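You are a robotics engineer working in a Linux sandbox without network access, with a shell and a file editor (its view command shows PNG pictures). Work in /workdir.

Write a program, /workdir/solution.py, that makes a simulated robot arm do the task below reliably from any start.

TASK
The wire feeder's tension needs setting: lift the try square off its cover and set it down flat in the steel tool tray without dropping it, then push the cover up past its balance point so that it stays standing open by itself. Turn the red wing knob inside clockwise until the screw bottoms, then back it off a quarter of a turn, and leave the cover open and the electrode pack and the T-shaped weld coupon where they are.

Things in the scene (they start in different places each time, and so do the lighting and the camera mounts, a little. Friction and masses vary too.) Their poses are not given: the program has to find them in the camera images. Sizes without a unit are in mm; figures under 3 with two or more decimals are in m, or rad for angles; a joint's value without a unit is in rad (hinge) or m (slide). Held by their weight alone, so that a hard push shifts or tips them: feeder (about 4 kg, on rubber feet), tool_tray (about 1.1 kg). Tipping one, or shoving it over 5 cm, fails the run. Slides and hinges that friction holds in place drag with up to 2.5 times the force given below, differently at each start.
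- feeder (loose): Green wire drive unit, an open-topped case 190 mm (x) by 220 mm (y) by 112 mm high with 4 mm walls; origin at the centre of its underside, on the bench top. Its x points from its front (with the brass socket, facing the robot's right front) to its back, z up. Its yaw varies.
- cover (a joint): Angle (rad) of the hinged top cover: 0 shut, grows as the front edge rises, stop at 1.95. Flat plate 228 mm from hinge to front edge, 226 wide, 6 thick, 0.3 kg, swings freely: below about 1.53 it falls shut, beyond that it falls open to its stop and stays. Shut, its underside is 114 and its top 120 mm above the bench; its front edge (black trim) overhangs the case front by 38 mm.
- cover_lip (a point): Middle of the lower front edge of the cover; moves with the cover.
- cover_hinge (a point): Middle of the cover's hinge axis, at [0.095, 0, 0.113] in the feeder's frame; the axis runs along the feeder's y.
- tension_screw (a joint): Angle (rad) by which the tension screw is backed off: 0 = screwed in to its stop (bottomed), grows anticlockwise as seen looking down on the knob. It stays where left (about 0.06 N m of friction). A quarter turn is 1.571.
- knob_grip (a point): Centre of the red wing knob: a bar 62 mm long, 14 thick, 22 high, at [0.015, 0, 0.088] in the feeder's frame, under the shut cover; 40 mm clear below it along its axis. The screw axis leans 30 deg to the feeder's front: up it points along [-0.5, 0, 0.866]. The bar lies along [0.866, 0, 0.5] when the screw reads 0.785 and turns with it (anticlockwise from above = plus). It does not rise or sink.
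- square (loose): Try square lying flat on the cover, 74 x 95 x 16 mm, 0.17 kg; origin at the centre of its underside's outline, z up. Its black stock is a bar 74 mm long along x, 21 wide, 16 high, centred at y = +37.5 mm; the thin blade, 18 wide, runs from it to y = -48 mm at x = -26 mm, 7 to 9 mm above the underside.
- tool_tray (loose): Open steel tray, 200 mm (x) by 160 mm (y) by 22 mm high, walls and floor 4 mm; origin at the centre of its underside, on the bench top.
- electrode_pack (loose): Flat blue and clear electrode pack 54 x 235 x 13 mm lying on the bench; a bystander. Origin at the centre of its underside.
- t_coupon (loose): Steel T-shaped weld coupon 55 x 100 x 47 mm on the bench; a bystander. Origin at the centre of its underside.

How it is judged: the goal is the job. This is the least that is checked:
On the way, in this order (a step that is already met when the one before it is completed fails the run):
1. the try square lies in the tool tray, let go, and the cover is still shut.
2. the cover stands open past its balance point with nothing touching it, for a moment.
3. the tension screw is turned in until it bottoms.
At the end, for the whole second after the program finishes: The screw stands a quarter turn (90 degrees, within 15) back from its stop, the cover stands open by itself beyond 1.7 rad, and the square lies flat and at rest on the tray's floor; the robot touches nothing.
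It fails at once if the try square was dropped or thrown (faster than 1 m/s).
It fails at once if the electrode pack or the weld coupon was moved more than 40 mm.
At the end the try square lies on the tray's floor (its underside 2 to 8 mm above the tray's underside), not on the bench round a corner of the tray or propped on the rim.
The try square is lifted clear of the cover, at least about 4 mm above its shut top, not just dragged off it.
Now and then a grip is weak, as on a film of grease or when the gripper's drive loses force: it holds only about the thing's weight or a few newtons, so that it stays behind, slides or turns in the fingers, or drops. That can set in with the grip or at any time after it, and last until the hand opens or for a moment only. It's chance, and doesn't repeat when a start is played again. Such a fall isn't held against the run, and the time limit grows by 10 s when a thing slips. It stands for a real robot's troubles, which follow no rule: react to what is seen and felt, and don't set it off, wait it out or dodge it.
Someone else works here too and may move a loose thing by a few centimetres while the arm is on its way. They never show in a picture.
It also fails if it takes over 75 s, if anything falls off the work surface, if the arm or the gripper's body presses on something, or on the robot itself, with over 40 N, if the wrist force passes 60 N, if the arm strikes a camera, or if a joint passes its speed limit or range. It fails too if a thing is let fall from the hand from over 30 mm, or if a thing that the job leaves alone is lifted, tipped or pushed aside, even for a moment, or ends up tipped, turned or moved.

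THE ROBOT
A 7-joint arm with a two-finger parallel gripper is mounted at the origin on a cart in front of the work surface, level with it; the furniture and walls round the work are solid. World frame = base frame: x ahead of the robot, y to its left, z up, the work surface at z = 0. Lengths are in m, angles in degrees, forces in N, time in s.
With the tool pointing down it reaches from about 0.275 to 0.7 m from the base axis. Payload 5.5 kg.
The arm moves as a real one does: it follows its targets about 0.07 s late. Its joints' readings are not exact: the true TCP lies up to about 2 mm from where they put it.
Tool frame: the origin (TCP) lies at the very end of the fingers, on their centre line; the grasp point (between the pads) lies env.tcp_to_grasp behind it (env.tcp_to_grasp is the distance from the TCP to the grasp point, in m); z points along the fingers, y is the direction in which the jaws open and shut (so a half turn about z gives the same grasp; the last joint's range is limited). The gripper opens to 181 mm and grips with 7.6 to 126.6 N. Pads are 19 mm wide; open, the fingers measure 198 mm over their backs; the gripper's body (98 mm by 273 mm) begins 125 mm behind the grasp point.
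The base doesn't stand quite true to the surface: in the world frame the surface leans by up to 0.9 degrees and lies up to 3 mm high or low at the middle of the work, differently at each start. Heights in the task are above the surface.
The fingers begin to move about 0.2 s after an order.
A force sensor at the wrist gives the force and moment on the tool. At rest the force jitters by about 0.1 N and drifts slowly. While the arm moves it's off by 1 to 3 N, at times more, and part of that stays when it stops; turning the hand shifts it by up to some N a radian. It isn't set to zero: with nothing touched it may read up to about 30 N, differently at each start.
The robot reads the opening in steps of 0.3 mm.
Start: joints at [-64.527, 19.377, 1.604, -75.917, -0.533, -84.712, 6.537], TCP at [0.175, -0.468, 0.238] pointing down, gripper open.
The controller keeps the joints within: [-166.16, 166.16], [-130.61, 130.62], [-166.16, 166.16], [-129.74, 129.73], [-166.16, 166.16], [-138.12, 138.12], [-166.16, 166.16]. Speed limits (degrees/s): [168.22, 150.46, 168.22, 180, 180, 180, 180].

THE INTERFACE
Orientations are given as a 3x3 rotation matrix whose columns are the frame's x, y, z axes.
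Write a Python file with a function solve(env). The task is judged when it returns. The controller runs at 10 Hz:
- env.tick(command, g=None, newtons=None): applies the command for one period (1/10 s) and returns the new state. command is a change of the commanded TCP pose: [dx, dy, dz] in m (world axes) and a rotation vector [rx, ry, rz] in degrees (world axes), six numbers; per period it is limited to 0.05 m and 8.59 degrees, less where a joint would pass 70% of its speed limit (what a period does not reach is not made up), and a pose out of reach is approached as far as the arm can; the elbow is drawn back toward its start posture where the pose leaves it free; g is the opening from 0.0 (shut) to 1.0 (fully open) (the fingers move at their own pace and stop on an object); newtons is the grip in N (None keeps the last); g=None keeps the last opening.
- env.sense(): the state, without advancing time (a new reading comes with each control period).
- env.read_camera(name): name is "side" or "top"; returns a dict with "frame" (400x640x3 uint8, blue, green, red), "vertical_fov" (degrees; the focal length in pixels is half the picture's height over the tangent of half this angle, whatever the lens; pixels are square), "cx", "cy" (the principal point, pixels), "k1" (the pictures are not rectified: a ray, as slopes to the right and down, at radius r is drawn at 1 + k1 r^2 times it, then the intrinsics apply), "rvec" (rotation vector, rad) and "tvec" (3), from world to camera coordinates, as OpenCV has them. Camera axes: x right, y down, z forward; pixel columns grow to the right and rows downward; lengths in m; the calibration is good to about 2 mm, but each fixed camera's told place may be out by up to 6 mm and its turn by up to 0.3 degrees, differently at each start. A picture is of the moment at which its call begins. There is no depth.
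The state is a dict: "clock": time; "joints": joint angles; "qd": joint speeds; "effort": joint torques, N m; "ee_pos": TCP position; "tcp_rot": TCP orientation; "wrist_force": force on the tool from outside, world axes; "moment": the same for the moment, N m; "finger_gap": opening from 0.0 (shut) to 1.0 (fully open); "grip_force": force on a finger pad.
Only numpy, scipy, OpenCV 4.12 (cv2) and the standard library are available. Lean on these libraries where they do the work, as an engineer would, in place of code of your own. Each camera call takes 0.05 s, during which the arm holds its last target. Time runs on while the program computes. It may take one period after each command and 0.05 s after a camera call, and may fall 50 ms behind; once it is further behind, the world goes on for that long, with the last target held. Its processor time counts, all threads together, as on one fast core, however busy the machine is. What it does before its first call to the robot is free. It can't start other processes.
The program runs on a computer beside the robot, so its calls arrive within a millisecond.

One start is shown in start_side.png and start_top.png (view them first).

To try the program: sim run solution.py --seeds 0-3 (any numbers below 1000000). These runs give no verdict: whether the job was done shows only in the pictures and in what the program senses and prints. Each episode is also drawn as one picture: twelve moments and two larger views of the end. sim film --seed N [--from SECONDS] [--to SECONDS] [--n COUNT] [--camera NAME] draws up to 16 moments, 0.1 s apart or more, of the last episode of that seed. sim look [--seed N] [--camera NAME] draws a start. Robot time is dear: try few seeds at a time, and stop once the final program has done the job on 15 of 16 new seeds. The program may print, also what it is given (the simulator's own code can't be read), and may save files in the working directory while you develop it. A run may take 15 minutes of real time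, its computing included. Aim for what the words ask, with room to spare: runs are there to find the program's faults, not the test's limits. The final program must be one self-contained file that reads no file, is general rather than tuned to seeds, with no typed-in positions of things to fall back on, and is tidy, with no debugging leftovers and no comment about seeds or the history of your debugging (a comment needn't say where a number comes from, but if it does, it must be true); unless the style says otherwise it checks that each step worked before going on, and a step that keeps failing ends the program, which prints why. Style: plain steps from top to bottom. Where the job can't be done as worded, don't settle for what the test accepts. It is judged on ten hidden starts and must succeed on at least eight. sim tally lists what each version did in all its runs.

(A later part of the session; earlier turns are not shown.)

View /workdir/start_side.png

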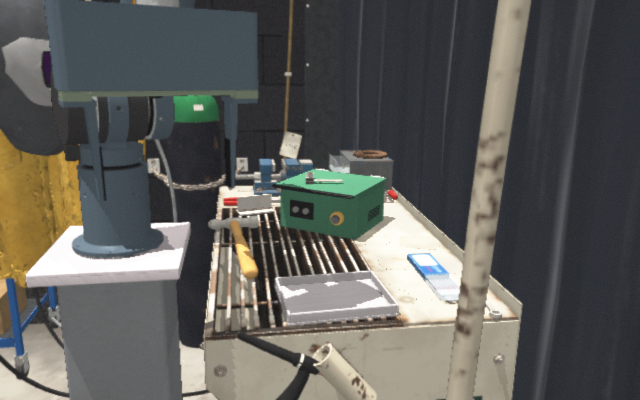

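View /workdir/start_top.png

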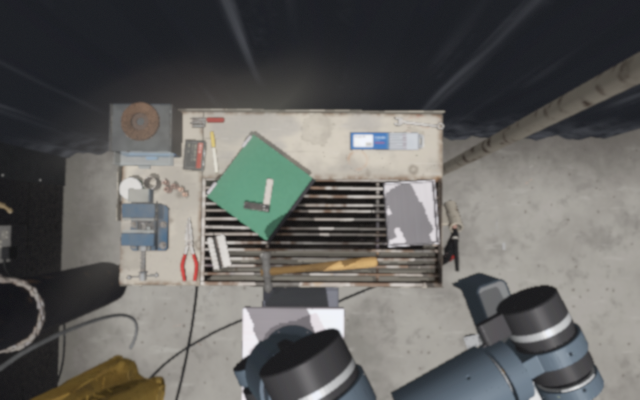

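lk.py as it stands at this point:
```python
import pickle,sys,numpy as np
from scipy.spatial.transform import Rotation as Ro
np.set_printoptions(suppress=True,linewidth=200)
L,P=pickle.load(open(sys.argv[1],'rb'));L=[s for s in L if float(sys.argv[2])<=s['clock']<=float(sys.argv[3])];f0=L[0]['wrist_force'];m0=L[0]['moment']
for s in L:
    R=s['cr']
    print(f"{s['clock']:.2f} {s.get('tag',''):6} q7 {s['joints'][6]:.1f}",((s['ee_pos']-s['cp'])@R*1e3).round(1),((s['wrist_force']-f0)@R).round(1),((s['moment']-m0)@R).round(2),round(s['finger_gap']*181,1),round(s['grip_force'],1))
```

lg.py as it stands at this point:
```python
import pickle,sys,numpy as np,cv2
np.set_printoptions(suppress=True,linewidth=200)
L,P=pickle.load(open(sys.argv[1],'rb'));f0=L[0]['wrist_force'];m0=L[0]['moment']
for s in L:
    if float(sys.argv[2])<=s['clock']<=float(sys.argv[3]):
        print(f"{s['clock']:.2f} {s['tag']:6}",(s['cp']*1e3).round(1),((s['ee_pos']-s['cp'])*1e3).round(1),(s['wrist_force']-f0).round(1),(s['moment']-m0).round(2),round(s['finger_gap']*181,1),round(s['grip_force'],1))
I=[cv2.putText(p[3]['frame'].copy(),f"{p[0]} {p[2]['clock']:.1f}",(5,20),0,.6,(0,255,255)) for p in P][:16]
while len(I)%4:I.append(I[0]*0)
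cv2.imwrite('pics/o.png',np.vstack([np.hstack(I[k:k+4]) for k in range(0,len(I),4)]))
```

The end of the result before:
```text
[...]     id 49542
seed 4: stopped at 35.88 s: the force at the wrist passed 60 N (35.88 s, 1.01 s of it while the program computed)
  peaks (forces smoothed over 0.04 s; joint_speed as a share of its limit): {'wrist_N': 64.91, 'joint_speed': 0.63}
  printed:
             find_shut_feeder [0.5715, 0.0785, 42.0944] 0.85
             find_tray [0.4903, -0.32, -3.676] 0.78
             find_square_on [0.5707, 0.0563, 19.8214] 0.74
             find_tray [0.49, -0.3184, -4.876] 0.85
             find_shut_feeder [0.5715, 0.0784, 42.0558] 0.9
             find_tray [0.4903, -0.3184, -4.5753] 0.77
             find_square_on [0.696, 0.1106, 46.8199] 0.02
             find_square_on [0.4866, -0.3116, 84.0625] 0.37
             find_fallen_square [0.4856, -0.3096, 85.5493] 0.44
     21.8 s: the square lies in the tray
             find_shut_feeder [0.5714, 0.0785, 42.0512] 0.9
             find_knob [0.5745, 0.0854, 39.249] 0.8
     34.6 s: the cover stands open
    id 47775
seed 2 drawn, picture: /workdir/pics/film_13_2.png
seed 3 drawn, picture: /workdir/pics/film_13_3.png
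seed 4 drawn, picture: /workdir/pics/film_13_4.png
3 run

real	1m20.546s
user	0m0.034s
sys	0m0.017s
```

```bash
cd /workdir; python3 lk.py data/r39843.pkl 25.5 28; echo; python3 lg.py data/r47775.pkl 21.5 36 | cut -c1-130 | awk 'NR%3==0 || NR>115'; python3 lk.py data/r47775.pkl 21.5 36 | awk 'NR%5==0{print $1,$2,$4}' | tr '\n' ';'
```

View /workdir/pics/film_13_4.png

View /workdir/pics/o.png

```text
25.57 stow_square q7 -23.5 [ 3.8  8.5 -2.3] [0. 0. 0.] [0. 0. 0.] 50.0 0.0
25.68 stow_square q7 -20.2 [ 3.9  3.4 -3.2] [ 0.5 -0.2  0.3] [-0.    0.02 -0.02] 50.0 0.0
25.77 stow_square q7 -19.3 [ 3.6  1.1 -3.2] [0.2 0.7 0.7] [-0.09 -0.   -0.  ] 50.0 0.0
25.88 stow_square q7 -19.2 [ 3.5  0.4 -3. ] [0.7 0.8 0.6] [-0.12  0.03 -0.01] 50.0 0.0
26.27 open_cover q7 -19.1 [ 0.5  0.3 -0.7] [0.3 1.  0.7] [-0.13  0.02  0.01] 50.0 0.0
26.38 open_cover q7 -19.4 [-2.3 -0.7 -1.1] [-0.3  0.2  0.4] [-0.04 -0.05  0.  ] 50.0 0.0
26.48 open_cover q7 -21.5 [-4.1 -0.3 -1.1] [1.6 1.7 0.8] [-0.19  0.07 -0.03] 36.7 0.0
26.57 open_cover q7 -25.9 [-4.4 -3.5 -1.7] [0.7 0.5 1.6] [-0.05  0.02 -0.01] 15.7 0.0
26.68 open_cover q7 -33.4 [-3.5 -6.7 -3.4] [ 1.5 -0.6  0.8] [-0.02 -0.12 -0.02] 2.0 0.0
26.77 open_cover q7 -44.2 [-2.5 -9.9 -5.6] [ 0.7 -0.9 -0.3] [ 0.03 -0.34 -0.01] 0.3 0.0
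26.88 open_cover q7 -56.7 [ -2.2 -13.7  -9.7] [-1.2  0.4 -0. ] [-0.11 -0.54 -0.03] 0.3 0.0
26.98 open_cover q7 -69.3 [ -4.4 -23.5 -10.9] [-3.1 -1.6  0.1] [ 0.11 -0.7  -0.03] 0.3 0.0
27.07 open_cover q7 -81.9 [ -2.3 -29.4 -12.1] [-0.6 -1.2  0.3] [-0.02 -0.72 -0.02] 0.3 0.0
27.18 open_cover q7 -94.5 [  0.4 -34.  -12.1] [-0.8 -0.5 -0.4] [ 0.   -0.81 -0.02] 0.3 0.0
27.27 open_cover q7 -105.7 [ -0.5 -33.8 -11.5] [-1.9 -0.3  0.1] [-0.06 -0.99 -0.02] 0.3 0.0
27.38 open_cover q7 -113.3 [ -4.  -31.9 -10. ] [-3.1 -0.6 -0.7] [-0.15 -1.17 -0.05] 0.3 0.0
27.48 open_cover q7 -116.8 [ -5.  -30.4  -7.2] [-2.8  0.9 -0.2] [-0.17 -1.14 -0.06] 0.3 0.0
27.57 open_cover q7 -117.6 [ -3.5 -29.2  -6.2] [-2.5  0.1 -0.4] [-0.06 -1.11 -0.03] 0.3 0.0
27.68 open_cover q7 -117.6 [  1.6 -27.4  -6.2] [-1.   0.2 -0.7] [-0.06 -1.03 -0.06] 0.3 0.0

21.74 stow_square [ 175.1 -468.1  238.1] [-1.8  0.4 -2.1] [ 0.5  0.4 -1.2] [ 0.01 -0.1  -0.01] 50.0 0.0
22.66 open_cover [ 175.9 -466.7  237.7] [-3.5 -1.4 -0.1] [-0.2 -0.3 -0.3] [-0.07  0.05 -0.01] 50.0 0.0
22.96 open_cover [ 187.9 -446.5  232.3] [-6.9 -7.3  1.1] [ 1.  -0.9 -0. ] [-0.02  0.03 -0.02] 2.0 0.0
23.26 open_cover [ 212.8 -404.4  221.1] [ -8.6 -11.1   2.4] [ 1.1 -0.3  0.6] [ 0.1   0.07 -0.04] 0.3 0.0
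23.56 open_cover [ 247.7 -345.5  205.4] [-11.7 -15.2   4.1] [ 1.8 -1.  -0.8] [ 0.17  0.24 -0.1 ] 0.3 0.0
23.86 open_cover [ 288.3 -276.9  187.2] [-10.1 -15.    5.2] [ 4.1 -1.4 -0.1] [ 0.2   0.45 -0.1 ] 0.3 0.0
24.16 open_cover [ 329.8 -207.   168.5] [ -6.7 -16.    8.3] [ 6.  -1.3  0.5] [-0.13  0.63 -0.15] 0.3 0.0
24.46 open_cover [ 367.2 -144.   151.8] [-12.6 -10.9   1.8] [ 5.7 -1.5 -1.2] [-0.4   0.8  -0.09] 0.3 0.0
24.76 open_cover [395.8 -95.6 138.9] [-10.2  -7.8   0.4] [ 8.2 -1.   0.5] [-0.72  0.62 -0.09] 0.3 0.0
25.06 open_cover [412.4 -67.7 131.5] [-6.5 -3.1 -0.2] [ 7.4 -1.1 -0.9] [-0.87  0.5  -0.06] 0.3 0.0
25.36 open_cover [415.6 -62.2 130. ] [-0.9  0.  -0.2] [ 6.8 -0.7  0.4] [-0.93  0.44 -0.07] 0.3 0.0
25.71 open_cover [420.4 -57.9 123.9] [-1.1 -4.6  5.5] [ 6.6 -0.6  0.2] [-0.91  0.51 -0.04] 0.3 0.0
26.01 open_cover [439.5 -40.6  99.5] [-3.1 -5.2  6.2] [ 6.4 -0.3  1. ] [-0.92  0.52 -0.04] 0.3 0.0
26.31 open_cover [455.1 -26.4  79.6] [-1.8 -1.3  2.6] [ 6.7 -0.2 -0.7] [-0.94  0.48 -0.05] 0.3 0.0
26.61 open_cover [456.3 -25.3  78. ] [0.1 0.2 0.1] [ 6.6 -0.4  0.2] [-0.93  0.5  -0.07] 0.3 0.0
26.91 open_cover [459.5 -22.4  77.3] [-0.9 -2.   0.4] [6.3 0.  0.4] [-0.95  0.51 -0.05] 0.3 0.0
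27.21 open_cover [467.5 -15.1  75.7] [-1.8 -1.8  1.2] [7.1 0.1 0.5] [-0.93  0.47 -0.07] 0.3 0.0
27.51 open_cover [477.1  -6.6  73.7] [-2.8 -0.8  0.7] [ 7.  -0.7  0.1] [-0.96  0.48 -0.07] 0.3 0.0
27.81 open_cover [483.8  -0.5  72.3] [-3.2  0.7 -0.3] [ 6.4 -0.2  0.2] [-0.94  0.5  -0.05] 0.3 0.0
28.11 open_cover [485.4   1.   75.8] [-0.1  0.1 -3.3] [ 6.4 -0.2 -0.3] [-0.95  0.52 -0.04] 0.3 0.0
28.41 open_cover [484.8   0.5  87. ] [ 1.4  1.7 -1.9] [ 6.7 -0.4 -0.3] [-1.15  0.69 -0.01] 0.3 0.6
28.71 open_cover [484.7   0.3  98.2] [ 0.4 -0.1 -1.6] [ 6.8 -1.  -1.2] [-1.23  0.66 -0.07] 0.3 0.6
29.01 open_cover [485.    0.6 109.3] [ 0.  -0.3 -1.6] [ 6.7  0.  -1.8] [-1.17  0.67 -0.06] 0.3 0.6
29.31 open_cover [485.7   1.2 120.3] [-0.1 -0.4 -1.5] [ 6.7 -1.5 -1.5] [-1.2   0.67 -0.06] 0.3 0.6
29.61 open_cover [492.   7. 145.] [-2.7 -2.9 -5.8] [ 1.3 -4.4 -1. ] [-1.81  1.48  0.21] 0.3 2.5
29.91 open_cover [504.7  18.4 173. ] [-3.2 -5.7 -4.2] [ 3.5 -2.5  0.6] [-1.26  1.09  0.2 ] 0.3 1.4
30.21 open_cover [514.9  27.6 200.2] [-1.7 -3.3 -4.4] [ 7.7 -1.6 -1.5] [-1.32  0.57 -0.21] 0.3 0.7
30.51 open_cover [526.6  38.1 225.9] [-2.4 -2.7 -4. ] [ 6.7 -0.4 -0.9] [-1.2   0.68 -0.08] 0.3 0.6
30.81 open_cover [541.1  51.2 248.8] [-2.8 -2.8 -3.5] [ 6.7 -1.3 -0.1] [-1.18  0.67 -0.06] 0.3 0.6
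31.11 open_cover [558.1  66.6 268.3] [-3.2 -3.2 -2.9] [ 6.7 -0.5 -2. ] [-1.24  0.73 -0.05] 0.3 0.6
31.41 open_cover [577.2  83.8 284.1] [-4.4 -3.  -0.4] [ 6.5 -1.5 -1.2] [-1.26  0.64 -0.11] 0.3 0.5
31.71 open_cover [597.9 102.4 295.6] [-4.5 -3.2 -0.3] [ 5.2 -0.3  1. ] [-0.95  0.63  0.04] 0.3 0.3
32.01 open_cover [619.6 122.1 302.6] [-4.1 -3.8 -0.5] [ 7.2 -0.8 -0.1] [-1.03  0.62  0.  ] 0.3 0.2
32.31 open_cover [641.9 142.2 305. ] [-4.  -3.9  0.4] [ 7.  -0.6 -0.5] [-0.98  0.54 -0.04] 0.3 0.1
32.61 open_cover [664.2 162.3 302.6] [-4.  -3.9  1.2] [ 5.8 -1.   0.8] [-0.93  0.48 -0.07] 0.3 0.0
32.91 open_cover [671.6 168.9 300.8] [ 0.4  2.2 -1. ] [ 6.5 -0.8  0. ] [-0.97  0.49 -0.09] 0.3 0.0
33.21 stand_back [647.8 147.5 291.2] [8.7 9.5 2.1] [ 7.5  0.1 -0.5] [-0.9   0.45 -0.07] 0.3 0.0
33.51 stand_back [585.6  91.4 266. ] [14.7 13.7  5.9] [ 6.4  1.2 -0. ] [-0.82  0.46 -0.08] 0.3 0.0
33.71 stand_back [534.2  45.  245.1] [17.4 15.6  8.2] [ 7.7 -0.4  2.4] [-0.76  0.52 -0.08] 0.3 0.0
33.81 stand_back [508.8  22.1 234.8] [18.5 14.6  8.6] [ 6.   0.6 -0.3] [-0.72  0.52 -0.08] 0.3 0.0
33.91 stand_back [485.    0.7 225.2] [18.  12.8  8.3] [ 7.2 -0.3 -0.5] [-0.7   0.54 -0.07] 0.3 0.0
34.01 stand_back [464.  -18.3 216.7] [16.3 10.8  7.6] [ 6.3 -2.7 -0.8] [-0.67  0.55 -0.09] 0.3 0.0
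34.11 stand_back [446.6 -34.  209.6] [13.5  8.5  6.4] [ 6.9 -0.1 -1. ] [-0.65  0.53 -0.09] 0.3 0.0
34.21 stand_back [433.6 -45.7 204.4] [9.4 5.8 4.4] [ 6.2 -1.3 -0.6] [-0.64  0.57 -0.07] 0.3 0.0
34.31 stand_back [425.6 -53.  201.1] [5.5 2.9 2.6] [ 6.  -2.1 -0.3] [-0.62  0.57 -0.08] 0.3 0.0
34.41 stand_back [422.9 -55.4 200. ] [1.9 0.1 1. ] [ 4.9 -1.6 -0.6] [-0.62  0.57 -0.09] 0.3 0.0
34.51 stand_back [422.9 -55.4 200. ] [ 0.5 -0.9  0.4] [ 6.1 -0.9  0. ] [-0.58  0.51 -0.07] 0.3 0.0
34.61 stand_back [422.9 -55.4 200. ] [ 0.3 -1.   0.5] [ 6.4 -0.5  0.1] [-0.56  0.5  -0.09] 0.3 0.0
34.76 reach_knob [422.9 -55.4 200. ] [ 0.2 -1.2  0.6] [ 6.3 -0.6 -0.2] [-0.55  0.48 -0.08] 0.3 0.0
34.86 reach_knob [424.5 -54.  199.1] [-2.  -2.3  1.1] [ 6.2 -0.9 -0.5] [-0.6   0.49 -0.09] 0.3 0.0
34.96 reach_knob [429.2 -49.8 196.5] [-5.4 -5.   2.5] [ 6.2 -1.8  0.1] [-0.64  0.54 -0.1 ] 14.0 0.0
35.06 reach_knob [436.9 -42.9 192.2] [-7.  -8.3  4.7] [ 6.  -1.8  0.6] [-0.6   0.52 -0.1 ] 34.7 0.0
35.16 reach_knob [447.3 -33.8 186.5] [ -8.6 -10.8   6.4] [ 5.  -1.3  0.3] [-0.6   0.52 -0.1 ] 56.3 0.0
35.26 reach_knob [459.7 -22.7 179.6] [-10.1 -12.5   7. ] [ 5.9 -1.3 -0.4] [-0.6   0.52 -0.08] 78.3 0.0
35.36 reach_knob [473.8 -10.2 171.8] [-10.8 -13.2   7.6] [ 4.7 -1.5 -1.2] [-0.63  0.53 -0.08] 93.3 0.0
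35.46 reach_knob [488.9   3.2 163.4] [-11.1 -13.6   8. ] [ 5.5 -1.9  0.1] [-0.59  0.54 -0.07] 95.7 0.0
35.56 reach_knob [504.3  16.8 154.9] [-11.5 -13.5   7.8] [ 5.6 -2.2 -0.7] [-0.6   0.5  -0.08] 96.0 0.0
35.66 reach_knob [519.3  30.2 146.5] [-13.8 -12.4   5.7] [ 4.6 -1.3 -0.1] [-0.59  0.52 -0.07] 96.0 0.0
35.76 reach_knob [533.4  42.7 138.7] [-16.2 -11.1   3.1] [ 3.9 -0.7 -1.5] [-0.61  0.63 -0.01] 96.0 0.0
35.86 reach_knob [545.9  53.8 131.8] [-15.  -10.6   2.5] [ -9.9 -11.9  20.2] [-4.46  2.62 -1.17] 96.0 17.0
22.56 open_cover -0.1;23.06 open_cover -3.3;23.56 open_cover -19.2;24.06 open_cover -60.5;24.56 open_cover -108.8;25.06 open_cover -125.2;25.61 open_cover -126.7;26.11 open_cover -127.3;26.61 open_cover -127.9;27.11 open_cover -127.3;27.61 open_cover -125.7;28.11 open_cover -124.8;28.61 open_cover -122.4;29.11 open_cover -119.8;29.61 open_cover -115.4;30.11 open_cover -106.6;30.61 open_cover -98.6;31.11 open_cover -90.6;31.61 open_cover -83.1;32.11 open_cover -76.5;32.61 open_cover -71.0;33.11 stand_back -69.9;33.61 stand_back -76.0;34.11 stand_back -84.5;34.61 stand_back -87.5;35.16 reach_knob -76.2;35.66 reach_knob -34.1;
```

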